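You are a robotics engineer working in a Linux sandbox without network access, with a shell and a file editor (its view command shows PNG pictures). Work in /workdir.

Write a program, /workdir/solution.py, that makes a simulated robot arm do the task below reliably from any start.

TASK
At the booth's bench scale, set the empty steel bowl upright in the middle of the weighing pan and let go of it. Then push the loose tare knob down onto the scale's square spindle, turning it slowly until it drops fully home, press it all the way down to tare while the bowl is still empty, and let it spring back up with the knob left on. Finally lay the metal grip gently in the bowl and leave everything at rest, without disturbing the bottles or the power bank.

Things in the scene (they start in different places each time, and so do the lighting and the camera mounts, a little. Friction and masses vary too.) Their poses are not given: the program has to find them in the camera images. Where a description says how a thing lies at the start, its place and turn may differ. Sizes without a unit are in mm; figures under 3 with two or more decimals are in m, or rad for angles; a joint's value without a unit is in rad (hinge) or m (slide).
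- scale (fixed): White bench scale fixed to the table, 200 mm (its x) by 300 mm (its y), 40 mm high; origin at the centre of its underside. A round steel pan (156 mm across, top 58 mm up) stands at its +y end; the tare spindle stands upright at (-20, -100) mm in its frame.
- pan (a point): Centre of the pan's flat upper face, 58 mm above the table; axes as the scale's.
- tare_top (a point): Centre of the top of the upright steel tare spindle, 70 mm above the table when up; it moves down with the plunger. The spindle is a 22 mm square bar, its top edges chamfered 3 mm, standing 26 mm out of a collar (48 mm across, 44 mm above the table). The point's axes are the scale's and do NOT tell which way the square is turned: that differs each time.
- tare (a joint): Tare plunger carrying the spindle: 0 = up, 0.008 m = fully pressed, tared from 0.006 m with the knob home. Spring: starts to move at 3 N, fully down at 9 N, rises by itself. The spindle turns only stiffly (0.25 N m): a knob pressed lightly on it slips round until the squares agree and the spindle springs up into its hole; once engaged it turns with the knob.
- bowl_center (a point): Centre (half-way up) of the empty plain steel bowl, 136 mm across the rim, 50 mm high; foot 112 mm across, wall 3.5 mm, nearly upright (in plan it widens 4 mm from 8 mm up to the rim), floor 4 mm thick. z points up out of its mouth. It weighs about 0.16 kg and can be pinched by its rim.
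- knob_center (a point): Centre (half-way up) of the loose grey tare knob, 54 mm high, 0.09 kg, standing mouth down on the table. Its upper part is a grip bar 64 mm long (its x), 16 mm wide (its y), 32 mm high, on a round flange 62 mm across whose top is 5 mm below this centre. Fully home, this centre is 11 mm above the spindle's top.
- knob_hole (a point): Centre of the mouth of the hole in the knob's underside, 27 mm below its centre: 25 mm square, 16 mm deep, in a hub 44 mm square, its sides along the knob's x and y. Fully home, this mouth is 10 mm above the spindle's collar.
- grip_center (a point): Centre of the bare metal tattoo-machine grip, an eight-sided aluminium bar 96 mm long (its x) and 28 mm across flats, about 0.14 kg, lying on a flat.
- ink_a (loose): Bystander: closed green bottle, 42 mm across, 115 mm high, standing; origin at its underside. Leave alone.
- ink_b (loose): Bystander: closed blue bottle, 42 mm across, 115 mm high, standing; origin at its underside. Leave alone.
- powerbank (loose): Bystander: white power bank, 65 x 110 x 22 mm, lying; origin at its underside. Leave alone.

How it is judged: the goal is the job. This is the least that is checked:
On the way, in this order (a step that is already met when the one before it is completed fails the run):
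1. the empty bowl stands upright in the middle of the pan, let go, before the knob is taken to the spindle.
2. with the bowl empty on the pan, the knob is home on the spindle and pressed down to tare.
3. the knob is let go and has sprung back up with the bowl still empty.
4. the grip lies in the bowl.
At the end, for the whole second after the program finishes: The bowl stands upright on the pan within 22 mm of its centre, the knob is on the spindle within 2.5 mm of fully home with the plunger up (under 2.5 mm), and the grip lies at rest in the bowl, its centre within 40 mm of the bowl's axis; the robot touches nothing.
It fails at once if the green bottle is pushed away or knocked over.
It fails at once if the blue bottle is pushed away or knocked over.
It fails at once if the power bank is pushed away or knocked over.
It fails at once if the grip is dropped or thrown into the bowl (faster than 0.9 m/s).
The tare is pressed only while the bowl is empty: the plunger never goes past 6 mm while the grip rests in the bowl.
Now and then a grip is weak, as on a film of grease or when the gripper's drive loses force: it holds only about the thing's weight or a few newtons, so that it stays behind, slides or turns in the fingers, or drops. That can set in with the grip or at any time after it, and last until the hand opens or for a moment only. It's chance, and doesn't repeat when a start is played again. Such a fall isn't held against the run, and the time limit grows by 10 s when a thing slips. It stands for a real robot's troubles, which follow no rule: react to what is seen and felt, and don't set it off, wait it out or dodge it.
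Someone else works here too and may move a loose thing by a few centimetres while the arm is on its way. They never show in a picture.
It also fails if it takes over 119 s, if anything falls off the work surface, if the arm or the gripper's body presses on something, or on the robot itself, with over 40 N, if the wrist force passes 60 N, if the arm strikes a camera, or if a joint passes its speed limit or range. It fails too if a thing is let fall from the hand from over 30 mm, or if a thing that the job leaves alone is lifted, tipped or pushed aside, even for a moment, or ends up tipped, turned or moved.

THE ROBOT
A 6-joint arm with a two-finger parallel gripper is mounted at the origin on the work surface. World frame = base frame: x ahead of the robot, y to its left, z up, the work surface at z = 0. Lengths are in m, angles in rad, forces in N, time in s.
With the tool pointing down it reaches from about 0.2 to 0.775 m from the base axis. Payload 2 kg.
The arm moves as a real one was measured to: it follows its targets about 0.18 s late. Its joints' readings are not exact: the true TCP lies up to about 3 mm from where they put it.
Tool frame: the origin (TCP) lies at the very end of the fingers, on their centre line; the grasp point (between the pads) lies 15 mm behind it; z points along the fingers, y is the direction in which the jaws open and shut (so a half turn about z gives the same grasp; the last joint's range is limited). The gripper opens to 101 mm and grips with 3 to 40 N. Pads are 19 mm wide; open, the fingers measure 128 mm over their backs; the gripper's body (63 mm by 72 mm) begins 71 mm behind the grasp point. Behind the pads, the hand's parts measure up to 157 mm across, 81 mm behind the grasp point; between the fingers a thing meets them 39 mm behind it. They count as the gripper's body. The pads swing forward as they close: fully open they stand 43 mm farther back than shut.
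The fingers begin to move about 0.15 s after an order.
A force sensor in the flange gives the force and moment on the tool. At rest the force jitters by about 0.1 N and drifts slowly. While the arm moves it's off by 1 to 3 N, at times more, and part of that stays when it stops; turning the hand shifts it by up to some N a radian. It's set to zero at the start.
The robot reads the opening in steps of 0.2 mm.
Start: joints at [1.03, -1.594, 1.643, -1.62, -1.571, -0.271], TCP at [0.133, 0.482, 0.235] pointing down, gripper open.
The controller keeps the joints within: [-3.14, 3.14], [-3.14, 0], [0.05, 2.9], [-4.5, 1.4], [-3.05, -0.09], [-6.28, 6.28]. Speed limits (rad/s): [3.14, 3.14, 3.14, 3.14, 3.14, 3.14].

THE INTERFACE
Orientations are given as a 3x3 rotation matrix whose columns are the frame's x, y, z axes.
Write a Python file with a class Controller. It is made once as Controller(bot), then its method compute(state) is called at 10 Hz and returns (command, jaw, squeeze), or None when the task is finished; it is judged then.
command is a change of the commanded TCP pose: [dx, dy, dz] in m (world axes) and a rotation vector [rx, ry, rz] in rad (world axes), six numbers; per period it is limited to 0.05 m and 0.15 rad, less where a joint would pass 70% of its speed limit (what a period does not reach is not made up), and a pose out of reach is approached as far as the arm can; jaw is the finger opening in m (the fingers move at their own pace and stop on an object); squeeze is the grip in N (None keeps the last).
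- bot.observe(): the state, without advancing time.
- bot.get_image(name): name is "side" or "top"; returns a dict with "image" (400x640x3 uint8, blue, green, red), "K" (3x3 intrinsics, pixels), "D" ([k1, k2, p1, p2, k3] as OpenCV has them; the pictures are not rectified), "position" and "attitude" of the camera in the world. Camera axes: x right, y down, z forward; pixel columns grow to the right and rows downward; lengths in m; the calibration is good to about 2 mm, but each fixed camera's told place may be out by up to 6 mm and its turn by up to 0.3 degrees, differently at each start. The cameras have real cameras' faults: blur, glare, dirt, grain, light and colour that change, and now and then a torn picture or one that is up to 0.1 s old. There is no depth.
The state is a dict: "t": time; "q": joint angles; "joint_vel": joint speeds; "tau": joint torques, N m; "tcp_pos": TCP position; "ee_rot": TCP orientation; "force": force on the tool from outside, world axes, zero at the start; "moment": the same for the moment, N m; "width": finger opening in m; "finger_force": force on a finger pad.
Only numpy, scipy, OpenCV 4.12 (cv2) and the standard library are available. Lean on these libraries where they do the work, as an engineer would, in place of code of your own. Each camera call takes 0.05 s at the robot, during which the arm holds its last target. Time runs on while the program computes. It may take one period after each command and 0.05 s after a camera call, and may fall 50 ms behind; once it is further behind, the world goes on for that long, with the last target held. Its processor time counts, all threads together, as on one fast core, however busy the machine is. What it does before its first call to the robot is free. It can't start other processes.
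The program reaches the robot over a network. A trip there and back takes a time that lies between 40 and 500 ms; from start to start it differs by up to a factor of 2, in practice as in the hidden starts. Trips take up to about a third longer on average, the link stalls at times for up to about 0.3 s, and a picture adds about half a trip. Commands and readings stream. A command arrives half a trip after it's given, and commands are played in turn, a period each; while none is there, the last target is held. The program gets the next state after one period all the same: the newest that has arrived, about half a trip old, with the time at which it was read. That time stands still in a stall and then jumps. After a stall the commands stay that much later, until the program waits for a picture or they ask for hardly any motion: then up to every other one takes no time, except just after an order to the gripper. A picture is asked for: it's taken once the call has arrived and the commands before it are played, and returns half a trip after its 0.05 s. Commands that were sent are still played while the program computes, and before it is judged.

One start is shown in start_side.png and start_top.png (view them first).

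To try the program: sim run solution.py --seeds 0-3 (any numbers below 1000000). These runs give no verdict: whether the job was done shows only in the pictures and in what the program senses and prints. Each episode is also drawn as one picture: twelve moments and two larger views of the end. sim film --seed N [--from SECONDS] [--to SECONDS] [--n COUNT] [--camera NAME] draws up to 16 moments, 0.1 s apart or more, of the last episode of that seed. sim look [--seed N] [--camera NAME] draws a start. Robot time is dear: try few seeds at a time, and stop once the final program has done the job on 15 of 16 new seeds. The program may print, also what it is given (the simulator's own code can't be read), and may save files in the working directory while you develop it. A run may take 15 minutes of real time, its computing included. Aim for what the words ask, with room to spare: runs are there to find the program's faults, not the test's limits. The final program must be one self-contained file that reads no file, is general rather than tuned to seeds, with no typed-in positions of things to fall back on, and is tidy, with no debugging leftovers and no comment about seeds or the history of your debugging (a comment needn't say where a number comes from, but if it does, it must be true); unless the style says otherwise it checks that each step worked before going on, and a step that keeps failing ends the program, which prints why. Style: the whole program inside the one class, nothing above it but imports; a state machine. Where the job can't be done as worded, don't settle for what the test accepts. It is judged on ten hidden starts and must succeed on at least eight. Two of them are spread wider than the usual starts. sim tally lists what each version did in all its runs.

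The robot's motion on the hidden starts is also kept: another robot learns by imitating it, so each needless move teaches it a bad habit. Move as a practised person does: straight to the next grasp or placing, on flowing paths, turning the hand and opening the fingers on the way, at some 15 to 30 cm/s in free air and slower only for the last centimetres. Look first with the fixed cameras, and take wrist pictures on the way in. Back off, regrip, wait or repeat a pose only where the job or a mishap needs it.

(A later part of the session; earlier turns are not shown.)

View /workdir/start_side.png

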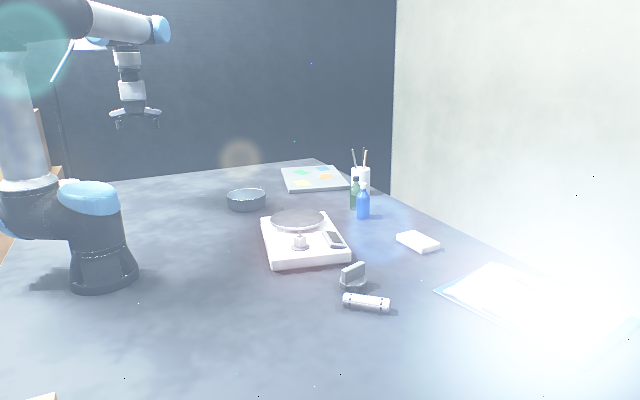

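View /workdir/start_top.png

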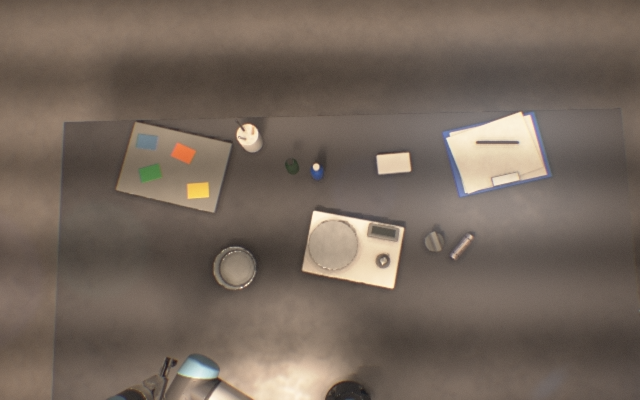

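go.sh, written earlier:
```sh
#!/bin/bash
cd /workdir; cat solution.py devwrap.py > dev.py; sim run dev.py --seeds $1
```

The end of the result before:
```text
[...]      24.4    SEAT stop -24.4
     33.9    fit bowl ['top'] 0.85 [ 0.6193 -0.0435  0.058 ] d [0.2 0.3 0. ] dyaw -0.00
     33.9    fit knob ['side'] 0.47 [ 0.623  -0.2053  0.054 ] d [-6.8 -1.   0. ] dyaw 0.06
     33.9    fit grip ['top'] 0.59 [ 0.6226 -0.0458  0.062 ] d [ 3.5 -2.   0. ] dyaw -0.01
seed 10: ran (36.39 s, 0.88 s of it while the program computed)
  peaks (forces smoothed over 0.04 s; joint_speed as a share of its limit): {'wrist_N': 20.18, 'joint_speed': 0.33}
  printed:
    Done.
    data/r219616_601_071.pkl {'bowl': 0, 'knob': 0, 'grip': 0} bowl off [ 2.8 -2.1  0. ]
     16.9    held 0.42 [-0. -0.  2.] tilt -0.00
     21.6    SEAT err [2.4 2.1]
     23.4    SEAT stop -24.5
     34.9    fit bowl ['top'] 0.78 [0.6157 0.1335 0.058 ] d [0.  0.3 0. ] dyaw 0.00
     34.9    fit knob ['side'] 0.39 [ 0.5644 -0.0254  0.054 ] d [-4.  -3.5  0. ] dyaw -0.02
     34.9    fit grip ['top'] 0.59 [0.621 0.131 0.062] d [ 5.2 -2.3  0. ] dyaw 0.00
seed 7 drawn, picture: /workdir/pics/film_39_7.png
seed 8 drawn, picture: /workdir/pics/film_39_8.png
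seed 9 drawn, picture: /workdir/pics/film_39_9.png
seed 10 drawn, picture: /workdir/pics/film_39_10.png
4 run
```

```bash
cd /workdir && cat solution.py
```

```bash
cd /workdir && cat devwrap.py go.sh tr.py; ls -lt data | head; ls -lt pics | head; sim tally
```

```text
import cv2
import numpy as np
from scipy import fft
from scipy.optimize import least_squares
from scipy.spatial import ConvexHull
from scipy.spatial.transform import Rotation


class Controller:
    """Bowl onto the pan, knob onto the spindle, tare, grip into the bowl.

    A state machine: each state is a generator that yields one command per period and
    returns the name of the next state, or None to end.

        survey -> reach -> grasp -> carry -> set_bowl                 -> reach (knob)
                                          -> aim_knob -> seat -> tare -> reach (grip)
                                          -> lay_grip                 -> inspect
        after a mishap: [put_back ->] recover -> reach

    Things are found by fitting the edges of simple solids to the pictures. The cameras'
    told poses are too rough for the spindle, so they are corrected from where the wrist
    shows in them. Poses are 4x4 matrices; a thing's origin is the centre of its underside.
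    """

    # The scale, in its own frame.
    DECK = 0.040
    PAN = np.array([0.0, 0.065, 0.058])
    SPINDLE = np.array([-0.02, -0.10, 0.070])
    KNOB_HOME = 0.054       # height of the knob's mouth, fully home with the plunger up
    STROKE = 0.008
    SPRING = 750.0          # N/m
    PRELOAD = 3.0           # N, the spring with the plunger up
    FULL_PUSH = 9.0         # N, the spring with the plunger fully down
    LIGHT_PUSH = 6.5        # N, held on the knob while it is turned
    BOWL_FLOOR = 0.004

    # The things, in the order of the job. hold: the TCP's height on it; thick: between the pads.
    THINGS = {
        "bowl": dict(height=0.050, hold=0.024, thick=0.0035, open=0.045, squeeze=16, cameras=("top", "side")),
        "knob": dict(height=0.054, hold=0.026, thick=0.016, open=0.042, squeeze=28, cameras=("side",)),
        "grip": dict(height=0.028, hold=0.005, thick=0.028, open=0.048, squeeze=14, cameras=("side",)),
    }
    WALL_RADIUS = 0.0645
    WALL_LEAN = 0.07

    PERIOD = 0.1
    SPEED = 0.27
    ACCELERATION = 0.7
    TURN_ARM = 0.22         # m of path that one radian of turn counts for
    CLEAR = 0.135           # TCP height that passes over the loaded scale and the bottles
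    TRIES = 4

    # The top picture is redrawn as a plan of the table: rows along x, columns along y.
    PLAN_SHAPE = (256, 512)
    PLAN_CELL = 0.003
    PLAN_CORNER = np.array([0.10, -0.768, 0.04])
    SEEN = 0.30             # least edge score that counts as a sighting
    UNSEEN = 0.20           # score of an edge that the arm hides

    def __init__(self, bot):
        self.models = {name: self._edge_model(solids, 0.008 if name == "scale" else 0.004)
                       for name, solids in self._solids().items()}
        turns = {"scale": np.arange(0, 360, 4), "bowl": [0], "knob": np.arange(0, 180, 15),
                 "grip": np.arange(0, 180, 12)}
        self.templates = {name: [(yaw, self._template(name, yaw)) for yaw in np.radians(degrees)]
                          for name, degrees in turns.items()}
        self.views = {}
        self.fix = {"top": np.zeros(6), "side": np.zeros(6)}
        self.marks = {"top": [], "side": []}
        self.ties = []
        self.poses = {}
        self.plainness = {}

        self.bot = bot
        self.now = bot.observe()
        self.target = self._hand()
        self.jaw, self.squeeze = self.now["width"], None
        self.thing = "bowl"
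        self.mishaps = dict.fromkeys(self.THINGS, 0)
        self.why = ""
        self.in_hand = None
        self.picked_at = None
        self.unloaded = None
        self.calm = self.now["force"]
        self.state = "survey"
        self.action = self._survey()

    def compute(self, state):
        self.now = state
        while self.state:
            try:
                return next(self.action)
            except StopIteration as ended:
                self._enter(ended.value)
        return None

    def _enter(self, state):
        self.state = state
        if state:
            self.action = getattr(self, "_" + state)()

    # ------------------------------------------------------------------ states

    def _survey(self):
        """Find the scale and the three things with both cameras."""
        for _ in range(self.TRIES):
            self._look("top", "side")
            missing = self._find_all()
            if not missing:
                return "reach"
            yield self._command(self.target)
        return self._give_up(f"cannot find the {missing}")

    def _reach(self):
        """Fly to just above the thing and see whether it is still where it was."""
        spec = self.THINGS[self.thing]
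        self.jaw = spec["open"]
        hover = self._grasp_pose() @ self._pose([0, 0, spec["hold"] - spec["height"] - 0.02])
        near = np.linalg.norm(hover[:2, 3] - self.target[:2, 3]) < 0.03
        if (yield from self._fly(hover, over=None if near else self.CLEAR)):
            return self._mishap("bumped into something on the way")
        if not self._recheck():
            return self._mishap("it is not where it was seen")
        return "grasp"

    def _grasp(self):
        """Go down, close the fingers and check what is between them."""
        spec = self.THINGS[self.thing]
        self.calm = self.now["force"]
        if (yield from self._fly(self._grasp_pose(), over=self.target[2, 3], gently=True)):
            return self._mishap("the fingers came down on something")
        self.jaw, self.squeeze = 0.0, spec["squeeze"]
        yield from self._wait(3)
        if self.thing != "bowl":
            self._look("top")
            self._sight_wrist("top", 0.4)
            self._follow_bowl(0.015)
        for _ in range(10):
            if self.now["width"] < spec["thick"] + 0.005:
                break
            yield from self._wait(1)
        if not -0.0024 < self.now["width"] - spec["thick"] < 0.005:
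            return self._mishap("the fingers did not close on it")
        self.picked_at = self.target
        self.in_hand = np.linalg.inv(self.target) @ self.poses[self.thing]
        if self.thing != "bowl":
            self.in_hand = self._centred(self.in_hand)
        return {"bowl": "aim_bowl", "knob": "aim_knob", "grip": "lay_grip"}[self.thing]

    def _aim_bowl(self):
        """Bring the bowl over the pan and see how far it has swung in the pinch."""
        goal = self._holding(self._on_scale(self.PAN) + [0, 0, 0.018])
        trouble = yield from self._fly(goal, over=goal[2, 3] + 0.012)
        if trouble:
            return self._dropped(trouble)
        yield from self._wait(1)
        self._look("top")
        self._sight_wrist("top", 0.7)
        seen = self._track("bowl", ["top"], 0.021, near=self._hand() @ self.in_hand)
        if seen is not None:
            self.in_hand = np.linalg.inv(self._hand()) @ seen
        return "set_bowl"

    def _set_bowl(self):
        """Stand the bowl in the middle of the pan and let go."""
        pan = self._on_scale(self.PAN)
        goal = self._holding(pan)
        trouble = yield from self._fly(goal, over=goal[2, 3] + 0.012, gently=True)
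        if trouble and not self._landed(goal):
            return self._dropped(trouble)
        self.poses["bowl"] = self._pose(pan)
        yield from self._let_go(self.THINGS["knob"]["open"])
        self._look("top")
        self._sight_wrist("top", 0.4)
        if not (self._follow_bowl(0.03) and self._in_place("bowl")):
            return self._mishap("it does not stand in the middle of the pan")
        return self._next_thing()

    def _aim_knob(self):
        """Bring the knob over the spindle, broadside to the side camera, and see how it sits."""
        above = self._on_scale(self.SPINDLE) + [0, 0, 0.012]
        sight = above - self._camera("side")[0]
        yaw = self._yaw(self.target @ self.in_hand)
        skew = self._half_turn(np.arctan2(sight[0], -sight[1]) - yaw)
        goal = self._holding(above, yaw + skew - np.clip(skew, -0.45, 0.45))
        trouble = yield from self._fly(goal, over=goal[2, 3] + 0.012)
        if trouble:
            return self._dropped(trouble)
        yield from self._wait(1)
        self._look("side")
        self._sight_wrist("side", 0.5)
        if not self._sight_held_knob():
            return self._dropped("it slid in the fingers")
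        return "seat"

    def _seat(self):
        """Press lightly and turn slowly, giving way sideways, until the spindle is in the hole.

        Readings are late, so each target is set from a height and a force that were read together.
        """
        spindle = self._on_scale(self.SPINDLE)
        top, centre = spindle[2], spindle[:2]
        height = (self.target @ self.in_hand)[2, 3]
        yaw = start_yaw = self._yaw(self.target @ self.in_hand)
        way = -1.0 if self.now["q"][5] < 0 else 1.0
        free, recent = [self._wrench()], []
        first_touch, twisted = -np.inf, 0
        for _ in range(120):
            if self._hand_is_empty():
                return self._dropped("it slipped out")
            knob = (self._hand() @ self.in_hand)[:3, 3]
            recent = recent[-1:] + [self._wrench()]
            self.unloaded = np.mean(free, 0)
            push, *tilt, torque = (np.mean(recent, 0) - self.unloaded)[2:]
            touching = push > 2.5
            if knob[2] > top + 0.003 and abs(recent[-1][2] - self.unloaded[2]) < 1.5 and first_touch < 0:
                free = free[-4:] + recent[-1:]

            # The spindle is in once the knob is deep, has dropped far, or carries the spindle round.
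            relaxed = knob[2] + max(push - self.PRELOAD, 0) / self.SPRING
            first_touch = max(first_touch, relaxed) if touching else first_touch
            twisted = twisted + 1 if abs(torque) > 0.17 else 0
            if (knob[2] < top - 0.0155 and push < self.LIGHT_PUSH) or first_touch - relaxed > 0.0115 or twisted > 2:
                return "tare"

            wanted = knob[2] - np.clip((self.LIGHT_PUSH - push) / self.SPRING, -0.002, 0.008)
            height += np.clip(0.7 * (wanted - height), -0.003, 0.001)
            turning = (touching or abs(knob[2] - top) < 0.003) and not twisted
            yaw += way * 0.045 * turning

            # A chamfer pushes the knob towards the spindle; on the flat, drag points across that.
            moment = complex(*tilt)
            if abs(moment) > 0.12 and (touching or knob[2] < top):
                lead = 1j * moment * np.exp(0.75j * way * turning) * min(0.005, 0.0013 / abs(moment))
                centre = centre + 0.5 * (knob[:2] + [lead.real, lead.imag] - centre)
            if abs(yaw - start_yaw) > 3.6 or np.linalg.norm(centre - spindle[:2]) > 0.014:
                break
            yield self._command(self._holding([*centre, height], yaw))
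        return self._retry_seating("it does not drop onto the spindle")

    def _tare(self):
        """Press the knob down to the stop, come back up with the spring and let go."""
        pose = self.target.copy()
        for _ in range(60):
            push, *tilt, torque = (self._wrench() - self.unloaded)[2:]
            tcp = self.now["tcp_pos"]
            binding = abs(torque) > 0.12
            stopped = push > self.FULL_PUSH + 3.5 and not binding
            if stopped:
                break
            wanted = tcp[2] - 0.0012 - np.clip((self.FULL_PUSH - push) / self.SPRING, 0, self.STROKE)
            pose[2, 3] += np.clip(0.7 * (wanted - pose[2, 3]), -0.002, 0.0)
            if binding:
                pose[:3, :3] = self._turn([0, 0, 0.015 * np.sign(torque)]) @ pose[:3, :3]
            if push < self.LIGHT_PUSH and np.hypot(*tilt) > 0.6:
                pose[:2, 3] += 0.0002 * np.array([-tilt[1], tilt[0]]) / np.hypot(*tilt)
            yield self._command(pose)

        # No knob that is off the spindle gets this deep; if it slid in the fingers, look instead.
        knob = self._hand() @ self.in_hand
        bottom = self.KNOB_HOME - self.STROKE
        if not stopped or (knob[2, 3] > bottom + 0.0025 and not self._knob_shows_at(knob, bottom)):
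            return self._retry_seating("it does not go all the way down")
        pose[2, 3] = tcp[2] + self.STROKE + 0.0005
        yield from self._fly(pose, speed=0.03, limit=np.inf)
        self.poses["knob"] = self._pose([*knob[:2, 3], self.KNOB_HOME], self._yaw(knob))
        yield from self._let_go(self.THINGS["grip"]["open"])
        return self._next_thing()

    def _lay_grip(self):
        """Lower the grip to the bowl's floor and let go."""
        floor = self.poses["bowl"][:3, 3] + [0, 0, self.BOWL_FLOOR]
        goal = self._holding(floor)
        trouble = yield from self._fly(goal, over=self.CLEAR + 0.005, gently=True)
        if trouble and not self._landed(goal):
            return self._dropped(trouble)
        self.poses["grip"] = goal @ self.in_hand
        yield from self._let_go(self.THINGS["grip"]["open"])
        return "inspect"

    def _inspect(self):
        """Take the hand away and check that everything is where it belongs."""
        yield from self._withdraw()
        self._look("top", "side")
        for name, camera in (("bowl", "top"), ("knob", "side"), ("grip", "top")):
            if self._track(name, [camera], 0.021) is None:
                print(f"Finished, but the {name} cannot be made out in its place.")
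                return None
        print("Done.")
        return None

    def _put_back(self):
        """Return a badly held thing to where it was picked up, to take it afresh."""
        self.mishaps[self.thing] -= 1
        yield from self._wait(4)
        if not self._hand_is_empty():
            yield from self._fly(self.picked_at, over=self.CLEAR + 0.02, gently=True)
        return self._mishap(self.why)

    def _recover(self):
        """Open the hand and find the thing again, wherever it has come to rest."""
        yield from self._let_go(self.THINGS[self.thing]["open"])
        if self.target[2, 3] < self.poses[self.thing][2, 3] + self.THINGS[self.thing]["height"] + 0.015:
            yield from self._fly(self._pose([0, 0, 0.055]) @ self.target, limit=np.inf)
        if self.mishaps[self.thing] > self.TRIES:
            return self._give_up(f"the {self.thing} keeps failing: {self.why}")
        if not self._recheck():
            yield from self._withdraw()
            for _ in range(self.TRIES):
                self._look("top", "side")
                if self._find(self.thing, fallen=True):
                    break
            else:
                return self._give_up(f"cannot find the {self.thing} the right way up ({self.why})")
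        return self._next_thing() if self._in_place(self.thing) else "reach"

    # ------------------------------------------------------------------ transitions

    def _next_thing(self):
        if self.thing == "grip":
            return "inspect"
        self.thing = {"bowl": "knob", "knob": "grip"}[self.thing]
        return "reach"

    def _mishap(self, why):
        self.why = why
        self.mishaps[self.thing] += 1
< truncated lines 328-645 >
...ield * (1 - hidden[..., None]), hidden])

    def _arm_mask(self, camera):
        """The pixels covered by the forearm, the wrist and the gripper's body."""
        q = self.now["q"]
        wrist = self._hand() @ self._pose(yaw=-q[5])
        palm, cap, knuckle = self._apply(wrist, np.array([[0, 0, -0.09], [0, 0, -0.35], [-0.11, 0, -0.333]]))
        base = self._turn([0, 0, q[0]])
        forearm_end = knuckle - 0.133 * base[:, 1]
        elbow = base @ [0.425 * np.cos(q[1]), 0, 0.1625 - 0.425 * np.sin(q[1])]
        joints = np.array([palm, cap, knuckle, forearm_end, elbow])
        view = self.views[camera]
        pixels = np.round(self._project(camera, joints)).astype(int)
        widths = 0.095 * view["K"][0, 0] / np.linalg.norm(joints - view["position"], axis=1)
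        mask = np.zeros_like(view["gray"])
        for a, b, width in zip(pixels, pixels[1:], widths):
            cv2.line(mask, a, b, 1, round(width))
        return mask

    def _camera(self, camera, fix=None):
        """A camera's corrected position and attitude."""
        view, fix = self.views[camera], self.fix[camera] if fix is None else fix
        return view["position"] + fix[:3], self._turn(fix[3:]) @ view["attitude"]

    def _project(self, camera, points, fix=None):
        view, (position, attitude) = self.views[camera], self._camera(camera, fix)
        local = (np.reshape(points, (-1, 3)) - position) @ attitude
        return cv2.projectPoints(local, np.zeros(3), np.zeros(3), view["K"], view["D"])[0][:, 0]

    def _unproject(self, pixel, height, fix=None):
        """The point at a height that shows at a pixel of the top camera."""
        view, (position, attitude) = self.views["top"], self._camera("top", fix)
        ray = attitude @ np.append(cv2.undistortPoints(np.reshape(pixel, (1, 1, 2)), view["K"], view["D"]), 1)
        return position + ray * (height - position[2]) / ray[2]

    def _along_sight(self, point, height):
        return self._unproject(self._project("top", point), height)

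    def _slide(self, name, pose, camera, reach):
        """The shift in the picture that best fits a model, and its score."""
        best = np.zeros(2)
        for span, step in ((reach, 1), (1, 0.1)):
            shifts = best + self._lattice(span, step)[:, :2]
            scores = self._scores(name, pose, camera, shifts)
            best = shifts[scores.argmax()]
        return scores.max(), best

    def _tie(self, name, point, reach, sigma):
        """Note where one point of a thing shows in both cameras."""
        pose = self.poses[name]
        point = self._apply(pose, point)
        score, shift = self._slide(name, pose, "side", reach)
        if score > self.SEEN:
            self.ties.append((self._project("top", point)[0], point[2], self._project("side", point)[0] + shift, sigma))
            self._calibrate()

    def _sight_wrist(self, camera, sigma):
        """Note where the wrist's cap shows from the top, or the hand from the side."""
        if camera == "top":
            name, pose, back, sigmas = "cap", self._hand() @ self._pose(yaw=-self.now["q"][5]), 0.37, (sigma, sigma)
        else:
            name, pose, back, sigmas = "hand", self._hand(), 0.20, (sigma, 4 * sigma)
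        score, shift = self._slide(name, pose, camera, 4 if len(self.marks[camera]) > 1 else 10)
        if score > 1.3 * self.SEEN:
            point = self._apply(pose, np.array([0, 0, -back]))
            self.marks[camera].append([*point, *(self._project(camera, point)[0] + shift), *sigmas])
            self._calibrate()

    def _calibrate(self):
        """Correct both cameras from all that is noted, and carry the things' poses along."""
        spread = np.tile(np.repeat([0.004, 0.003], 3), 2)

        def misfit(x):
            fix = dict(zip(("top", "side"), np.split(x * spread, 2)))
            errors = [0.7 * x]
            for camera, marks in self.marks.items():
                if marks:
                    m = np.array(marks)
                    errors.append(((self._project(camera, m[:, :3], fix[camera]) - m[:, 3:5]) / m[:, 5:]).ravel())
            for top, height, side, sigma in self.ties:
                point = self._unproject(top, height, fix["top"])
                errors.append((self._project("side", point, fix["side"])[0] - side) / sigma)
            return np.concatenate(errors)

        start = np.concatenate([self.fix["top"], self.fix["side"]]) / spread
        top, side = np.split(least_squares(misfit, start, loss="soft_l1", f_scale=1.5, ftol=1e-3).x * spread, 2)
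        for pose in self.poses.values():
            pose[:3, 3] = self._unproject(self._project("top", pose[:3, 3]), pose[2, 3], top)
            pose[:3, :3] = self._turn([0, 0, top[5] - self.fix["top"][5]]) @ pose[:3, :3]
        self.fix = {"top": top, "side": side}

    # ------------------------------------------------------------------ edge fitting

    def _solids(self):
        """Each model as convex solids, given by their corners. The wrist's are in the tool frame."""
        def box(length, width, *heights):
            return np.array([[x * length / 2, y * width / 2, z] for x in (-1, 1) for y in (-1, 1) for z in heights])

        def disc(radius, *heights, at=(0, 0), slope=0.0):
            x, y = radius * np.cos(around), radius * np.sin(around)
            return np.vstack([np.column_stack([at[0] + x, at[1] + y, z + slope * x]) for z in heights])

        around = np.radians(np.arange(0, 360, 10))
        corner = np.radians(np.arange(22.5, 360, 45))
        octagon = 0.014 / np.cos(np.pi / 8) * np.column_stack([np.cos(corner), np.sin(corner)])
        return {
            "scale": [box(0.199, 0.299, 0.011, 0.039), disc(0.077, 0.052, self.PAN[2], at=self.PAN),
                      disc(0.024, self.DECK, 0.044, at=self.SPINDLE)],
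            "bowl": [np.vstack([disc(0.061, 0.002), disc(0.0685, 0.05)])],
            "rings": [disc(0.066, 0.0485, 0.049), disc(0.0585, 0.011, 0.0115)],
            "knob": [box(0.063, 0.015, 0.022, 0.0535), disc(0.031, 0.0195, 0.022), box(0.044, 0.044, 0, 0.0195)],
            "grip": [np.array([[x, y, z + 0.014] for x in (-0.048, 0.048) for y, z in octagon])],
            "cap": [np.vstack([disc(0.0385, -0.353, slope=0.33), disc(0.0355, -0.382), disc(0.033, -0.387),
                               disc(0.028, -0.390)])],
            "hand": [box(0.030, 0.069, -0.138, -0.194), disc(0.030, -0.224, -0.234), disc(0.0375, -0.245, -0.282)],
        }

    @staticmethod
    def _edge_model(solids, spacing):
        """Points on the solids' edges, each with its tangent and two face normals; and the faces' planes."""
        rows, planes = [], []
        for corners in solids:
            hull = ConvexHull(corners)
            planes.append(np.unique(hull.equations.round(7), axis=0))
            for i, face in enumerate(hull.simplices):
                for k, j in enumerate(hull.neighbors[i]):
                    normals = hull.equations[[i, j], :3]
                    if i < j and normals[0] @ normals[1] < 0.9999:
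                        a, b = corners[np.delete(face, k)]
                        count = max(1, round(np.linalg.norm(b - a) / spacing))
                        rows += [(a + (b - a) * (n + 0.5) / count, (b - a) / count, *normals) for n in range(count)]
        return np.array(rows).transpose(1, 0, 2), planes

    def _edges(self, name, pose, eye):
        """World points and tangents of the outlines and sharp edges that an eye can see."""
        (points, tangents, left, right), planes = self.models[name]
        rays = self._apply(np.linalg.inv(pose), eye) - points
        left_shows, right_shows = (left * rays).sum(1) > 0, (right * rays).sum(1) > 0
        keep = (left_shows ^ right_shows) | (left_shows & ((left * right).sum(1) < 0.8))
        points, tangents, rays = points[keep], tangents[keep], rays[keep]
        seen = np.ones(len(points), bool)
        for plane in [] if name == "rings" else planes:
            rate = rays @ plane[:, :3].T + 1e-12
            hit = -(points @ plane[:, :3].T + plane[:, 3] + 3e-4) / rate
            seen &= np.where(rate < 0, hit, 0).max(1) > np.where(rate > 0, hit, 1).min(1)
        return self._apply(pose, points[seen]), tangents[seen] @ pose[:3, :3].T

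    @staticmethod
    def _field(*channels):
        """Edge strength and doubled direction at each pixel, whatever the local contrast."""
        xx = yy = xy = 0
        for channel in channels:
            smooth = cv2.GaussianBlur(channel, (0, 0), 0.7)
            gx, gy = cv2.Scharr(smooth, -1, 1, 0, scale=1 / 32), cv2.Scharr(smooth, -1, 0, 1, scale=1 / 32)
            xx, yy, xy = xx + gx * gx, yy + gy * gy, xy + gx * gy
        power = xx + yy
        grain = 4 * float(np.median(power[::4, ::4])) + 0.3
        norm = cv2.GaussianBlur(power, (0, 0), 2.0) + 0.3 * power + grain
        return cv2.merge([(xx - yy) / norm, 2 * xy / norm])

    @staticmethod
    def _lines(gray):
        """Thin lines at each pixel, whatever the local contrast: positive if bright, negative if dark."""
        detail = cv2.GaussianBlur(gray, (0, 0), 0.7) - cv2.GaussianBlur(gray, (0, 0), 1.6)
        power = detail * detail
        grain = 4 * float(np.median(power[::4, ::4])) + 0.1
        return detail / np.sqrt(0.7 * cv2.GaussianBlur(power, (0, 0), 2.0) + 0.3 * power + grain)

    def _scores(self, name, pose, camera, shifts):
        """How well a model's edges match the picture at each shift; all its sides must agree."""
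        if name == "bowl" and camera == "top" and pose[2, 3] > self.DECK:
            name = "rings"      # its outline blends with the pan's: use the bright rim and the dark floor line
        points, tangents = self._edges(name, pose, self._camera(camera)[0])
        pixels, ahead = np.split(self._project(camera, np.vstack([points, points + tangents])), 2)
        along = (ahead - pixels) @ [1, 1j]
        length = np.abs(along) + 1e-9
        outward = (pixels - np.average(pixels, 0, length)) @ [1, 1j]
        facing = np.angle(1j * along * np.sign((1j * along * outward.conj()).real + 1e-9))
        sides = np.maximum(np.cos(facing[:, None] - np.arange(8) * np.pi / 4), 0) ** 6
        size = length @ sides
        wanted = (-along ** 2 / length)[:, None] * sides / (size + 1)
        field = self.views[camera]["arm" if name in ("cap", "hand") else "table"]
        found = cv2.remap(field, (pixels + shifts[:, None]).astype(np.float32), None, cv2.INTER_LINEAR)
        if name == "rings":
            shade = np.sign((points - pose[:3, 3]) @ pose[:3, 2] - 0.025)
            support = found[..., 2] @ (np.abs(wanted) * shade[:, None])
        else:
            support = found[..., 0] @ wanted.real + found[..., 1] @ wanted.imag
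        support += self.UNSEEN * found[..., 3] @ np.abs(wanted)
        return np.average(np.sqrt(np.maximum(support + 0.05, 0)), 1, size ** 0.4) ** 2 - 0.05

    def _search(self, name, pose, cameras, moves, turns):
        """The best score and pose among moves and turns about a thing's middle."""
        middle = self._apply(pose, np.array([0, 0, 0.025]))
        shifts = {c: self._project(c, middle + moves) - self._project(c, middle) for c in cameras}
        best = (-np.inf, pose)
        for turn in turns:
            about = self._pose(middle)
            about[:3, :3] = self._turn(turn)
            turned = about @ self._pose(-middle) @ pose
            scores = np.mean([self._scores(name, turned, c, shifts[c]) for c in cameras], 0)
            if scores.max() > best[0]:
                best = (scores.max(), self._pose(moves[scores.argmax()]) @ turned)
        return best

    def _refine(self, name, pose, cameras):
        for step in (0.001, 0.0005, 0.00025):
            turns = self._yaws(name, step * (12 if name == "scale" else 50), 2)
            score, pose = self._search(name, pose, cameras, self._lattice(4 * step, step), turns)
        return score, pose

    @staticmethod
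    def _lattice(reach, step):
        n = round(reach / step)
        return np.mgrid[-n:n + 1, -n:n + 1, :1].reshape(3, -1).T * float(step)

    @staticmethod
    def _yaws(name, step, count):
        return np.outer([0] if name == "bowl" else np.arange(-count, count + 1), [0, 0, step])

    def _plan(self):
        """The top picture as a plan of the table: its edges' spectrum and its narrow bright ridges."""
        view, (position, attitude) = self.views["top"], self._camera("top")
        cell = self.PLAN_CELL
        to_camera = attitude.T @ np.column_stack([[0, cell, 0], [cell, 0, 0], self.PLAN_CORNER - position])
        maps = cv2.initUndistortRectifyMap(view["K"], view["D"], np.linalg.inv(to_camera), np.eye(3),
                                           self.PLAN_SHAPE[::-1], cv2.CV_32FC1)
        gray = cv2.remap(view["gray"], *maps, cv2.INTER_LINEAR, borderMode=cv2.BORDER_REPLICATE)
        ridges = cv2.morphologyEx(cv2.GaussianBlur(gray, (0, 0), 1), cv2.MORPH_TOPHAT,
                                  cv2.getStructuringElement(cv2.MORPH_ELLIPSE, (15, 15)))
        return fft.fft2(self._field(gray).view(np.complex64)[..., 0]), np.pad(ridges, 22, "edge")

    def _template(self, name, yaw):
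        """What to match in the plan: a bright bar for the shiny grip, the edges' spectrum otherwise."""
        if name == "grip":
            u, v = np.tensordot(self._turn([0, 0, -yaw])[:2, :2], np.mgrid[-22:23, -22:23] * self.PLAN_CELL, 1)
            return (np.clip((0.051 - abs(u)) / 0.006, 0, 1) * np.clip((0.015 - abs(v)) / 0.008, 0, 1)).astype(np.float32)
        points, tangents = self._edges(name, self._pose(yaw=yaw), np.array([0, 0, 2.0]))
        points = np.vstack([points + tangents * share for share in (-1 / 3, 0, 1 / 3)])
        along = np.tile(tangents[:, 1] + 1j * tangents[:, 0], 3)
        image = np.zeros(self.PLAN_SHAPE, np.complex64)
        cells = tuple(np.round(points[:, :2] / self.PLAN_CELL).astype(int).T)
        np.add.at(image, cells, -along ** 2 / (np.abs(along) + 1e-9) / np.abs(along).sum())
        return fft.fft2(image).conj()

    def _candidates(self, name, plan, count):
        """The likeliest places within the arm's reach, as (likeness, pose at the plan's height)."""
        spectrum, ridges = plan
        maps = np.array([cv2.matchTemplate(ridges, template, cv2.TM_CCOEFF_NORMED) if name == "grip"
                         else fft.ifft2(spectrum * template).real for _, template in self.templates[name]])
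        best = maps.max(0)
        cells = np.argwhere(best == cv2.dilate(best, np.ones((11, 11))))
        found = []
        for i, j in cells[np.argsort(-best[tuple(cells.T)])]:
            place = self.PLAN_CORNER + np.array([i, j, 0]) * self.PLAN_CELL
            if name == "scale":
                place[2] = 0
            if 0.2 < np.hypot(*place[:2]) < 0.8:
                found.append((best[i, j], self._pose(place, self.templates[name][maps[:, i, j].argmax()][0])))
            if len(found) == count:
                break
        return found
```

```text

import pickle, os, time
np.set_printoptions(precision=4,suppress=True,linewidth=200)
Base=Controller
class Controller(Base):
    def __init__(s,bot):
        s.log=[]; s.pics=[]; s.ev=[]
        Base.__init__(s,bot)
    def say(s,*a):
        s.ev.append(' '.join(['%5.1f'%s.now['t']]+[str(x) for x in a]))
    def _enter(s,state):
        if s.state=='tare' and s.log[-9]['in_hand'] is not None: s.say('   SEAT stop %.1f'%(1e3*min((l['st']['tcp_pos'][2]-l['in_hand'][2,3]) for l in s.log if l['state']=='tare' and l['in_hand'] is not None)-70))
        if state=='tare': s.say('   SEAT err',(((s._hand()@s.in_hand)[:2,3]-s._on_scale(s.SPINDLE)[:2])*1e3).round(1))
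        s.say('->',state,s.thing,s.why if state in('recover','put_back') else ''); Base._enter(s,state)
    def _look(s,*c):
        Base._look(s,*c)
        for k in c: s.pics.append(dict(state=s.state,thing=s.thing,cam=k,shot={q:s.views[k][q] for q in('image','K','D','position','attitude')},now=s.now,fix=dict(s.fix),poses={a:b.copy() for a,b in s.poses.items()},in_hand=s.in_hand))
    def _slide(s,name,pose,cam,reach):
        r=Base._slide(s,name,pose,cam,reach); s.say('   slide',name,cam,'%.2f'%r[0],r[1].round(1)); return r
    def _refine(s,name,pose,cams):
        r=Base._refine(s,name,pose,cams); old=s.poses.get(name,r[1])
        s.say('   fit',name,cams,'%.2f'%r[0],r[1][:3,3],'d',((r[1]-old)[:3,3]*1e3).round(1),'dyaw %.2f'%(s._yaw(r[1]@np.linalg.inv(old)))); return r
    def _fit_leaning(s,name,pose):
        r=Base._fit_leaning(s,name,pose); s.say('   lean',name,'%.2f'%r[0],r[1][:3,3],r[1][:3,2]); return r
    def _search(s,name,pose,cams,moves,turns):
        r=Base._search(s,name,pose,cams,moves,turns)
        if s.state in('aim_knob','tare') and name=='knob': sl=np.linalg.inv(pose)@r[1]; s.say('   held %.2f'%r[0],sl[:3,3]*1e3,'tilt %.2f'%sl[0,2])
        return r
    def _calibrate(s):
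        a=s._on_scale(s.SPINDLE); Base._calibrate(s); b=s._on_scale(s.SPINDLE); s.say('   spindle',b,'d',((b-a)*1e3).round(1))
    def compute(s,st):
        t0=time.process_time()
        try: c=Base.compute(s,st)
        except Exception:
            import traceback; print(traceback.format_exc()); c=None
        s.log.append(dict(state=s.state,thing=s.thing,st=st,target=s.target.copy(),jaw=s.jaw,in_hand=s.in_hand,cpu=time.process_time()-t0,spindle=s._on_scale(s.SPINDLE) if 'scale' in s.poses else None))
        if c is None or (st['t']>100 and len(s.log)%20==0) or np.linalg.norm(st['force'])>40:
            p=s.poses['scale'][:2,3] if 'scale' in s.poses else (0,0)
            s.fn=getattr(s,'fn','data/r%d_%03d_%03d.pkl'%(time.time()%1e6,p[0]*1e3,abs(p[1])*1e3))
            pickle.dump((s.log,s.pics,s.ev),open(s.fn,'wb'))
            if c is None:
                print(s.fn,s.mishaps,'bowl off',((s.poses['bowl'][:3,3]-s._on_scale(s.PAN))*1e3).round(1) if 'bowl' in s.poses else '')
                print('\n'.join(e for e in s.ev if os.path.exists('verbose') or any(k in e for k in('held','SEAT','recover','put_back','lean')) or ('fit' in e and float(e[:5])>s.log[-1]['st']['t']-1)))
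        return c
#!/bin/bash
cd /workdir; cat solution.py devwrap.py > dev.py; sim run dev.py --seeds $1
import pickle,sys,numpy as np
np.set_printoptions(precision=2,suppress=True,linewidth=200)
log,pics,ev=pickle.load(open(sys.argv[1],'rb'))
for l in log:
    st=l['st']
    if (l['state'] in sys.argv[2].split(',')) if len(sys.argv)==3 else float(sys.argv[2])<=st['t']<=float(sys.argv[3]):
        T=l['target']; s=''
        if l['in_hand'] is not None and l['thing']=='knob':
            H=np.eye(4);H[:3,:3]=st['ee_rot'];H[:3,3]=st['tcp_pos']; k=H@l['in_hand']; kc=T@l['in_hand']
            s=f"knob {((k[:3,3]-l['spindle'])*1e3).round(1)} cmdz {(kc[2,3]-.07)*1e3:.1f}"
        else: s=f"tcp {(st['tcp_pos']*1e3).round(1)} cmdz {T[2,3]*1e3:.1f}"
        print(f"{l['state']:8s} {st['t']:6.2f} {s} yaw {np.arctan2(T[1,0],T[0,0]):.2f} w {st['width']*1e3:4.1f} ff {st['finger_force']:4.1f} F {st['force'].round(1)} M {st['moment']}")
total 292580
-rw-r--r-- 1 agent agent  9465613 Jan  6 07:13 r219616_601_071.pkl
-rw-r--r-- 1 agent agent 10250023 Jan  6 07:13 r219614_638_111.pkl
-rw-r--r-- 1 agent agent 10233822 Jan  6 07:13 r219611_627_104.pkl
-rw-r--r-- 1 agent agent 13489328 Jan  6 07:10 r219403_614_113.pkl
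-rw-r--r-- 1 agent agent 10261568 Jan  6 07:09 r219357_575_081.pkl
-rw-r--r-- 1 agent agent  9469631 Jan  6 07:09 r219356_498_126.pkl
-rw-r--r-- 1 agent agent  9450892 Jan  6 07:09 r219351_568_044.pkl
-rw-r--r-- 1 agent agent 21851230 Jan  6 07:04 r219048_576_082.pkl
-rw-r--r-- 1 agent agent 14089218 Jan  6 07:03 r219025_515_093.pkl
total 64816
-rw-r--r-- 1 agent agent 1680334 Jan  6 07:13 film_39_10.png
-rw-r--r-- 1 agent agent 1809997 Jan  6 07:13 film_39_9.png
-rw-r--r-- 1 agent agent 1794034 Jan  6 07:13 film_39_8.png
-rw-r--r-- 1 agent agent 1717733 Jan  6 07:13 film_39_7.png
-rw-r--r-- 1 agent agent 1845670 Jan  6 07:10 a.png
-rw-r--r-- 1 agent agent 1479006 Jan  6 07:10 film_35_6.png
-rw-r--r-- 1 agent agent 1741490 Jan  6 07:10 film_35_4.png
-rw-r--r-- 1 agent agent 1764314 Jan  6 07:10 film_35_3.png
-rw-r--r-- 1 agent agent 1813505 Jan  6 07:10 film_35_0.png
version 1, probe.py: 2 runs, on seeds 0-1; peak wrist force 0 N, highest fall 0 mm, largest shift of a thing to be left alone 0 mm
version 2, probe.py: 22 runs, on seeds 2-23; peak wrist force 0 N, highest fall 0 mm, largest shift of a thing to be left alone 0 mm
version 3, exp1.py: 1 runs, on seeds 1; peak wrist force 31 N, highest fall 1 mm, largest shift of a thing to be left alone 0 mm
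version 4, dev.py: 2 runs, on seeds 0-1; peak wrist force 20 N, highest fall 0 mm, largest shift of a thing to be left alone 0 mm
version 5, dev.py: 4 runs, on seeds 2-5; peak wrist force 27 N, highest fall 0 mm, largest shift of a thing to be left alone 0 mm
version 6, dev.py: 4 runs, on seeds 0,3-4,6; peak wrist force 31 N, highest fall 1 mm, largest shift of a thing to be left alone 0 mm
version 7, dev.py: 4 runs, on seeds 7-10; peak wrist force 62 N, highest fall 0 mm, largest shift of a thing to be left alone 0 mm
The program as it stands hasn't run.
```

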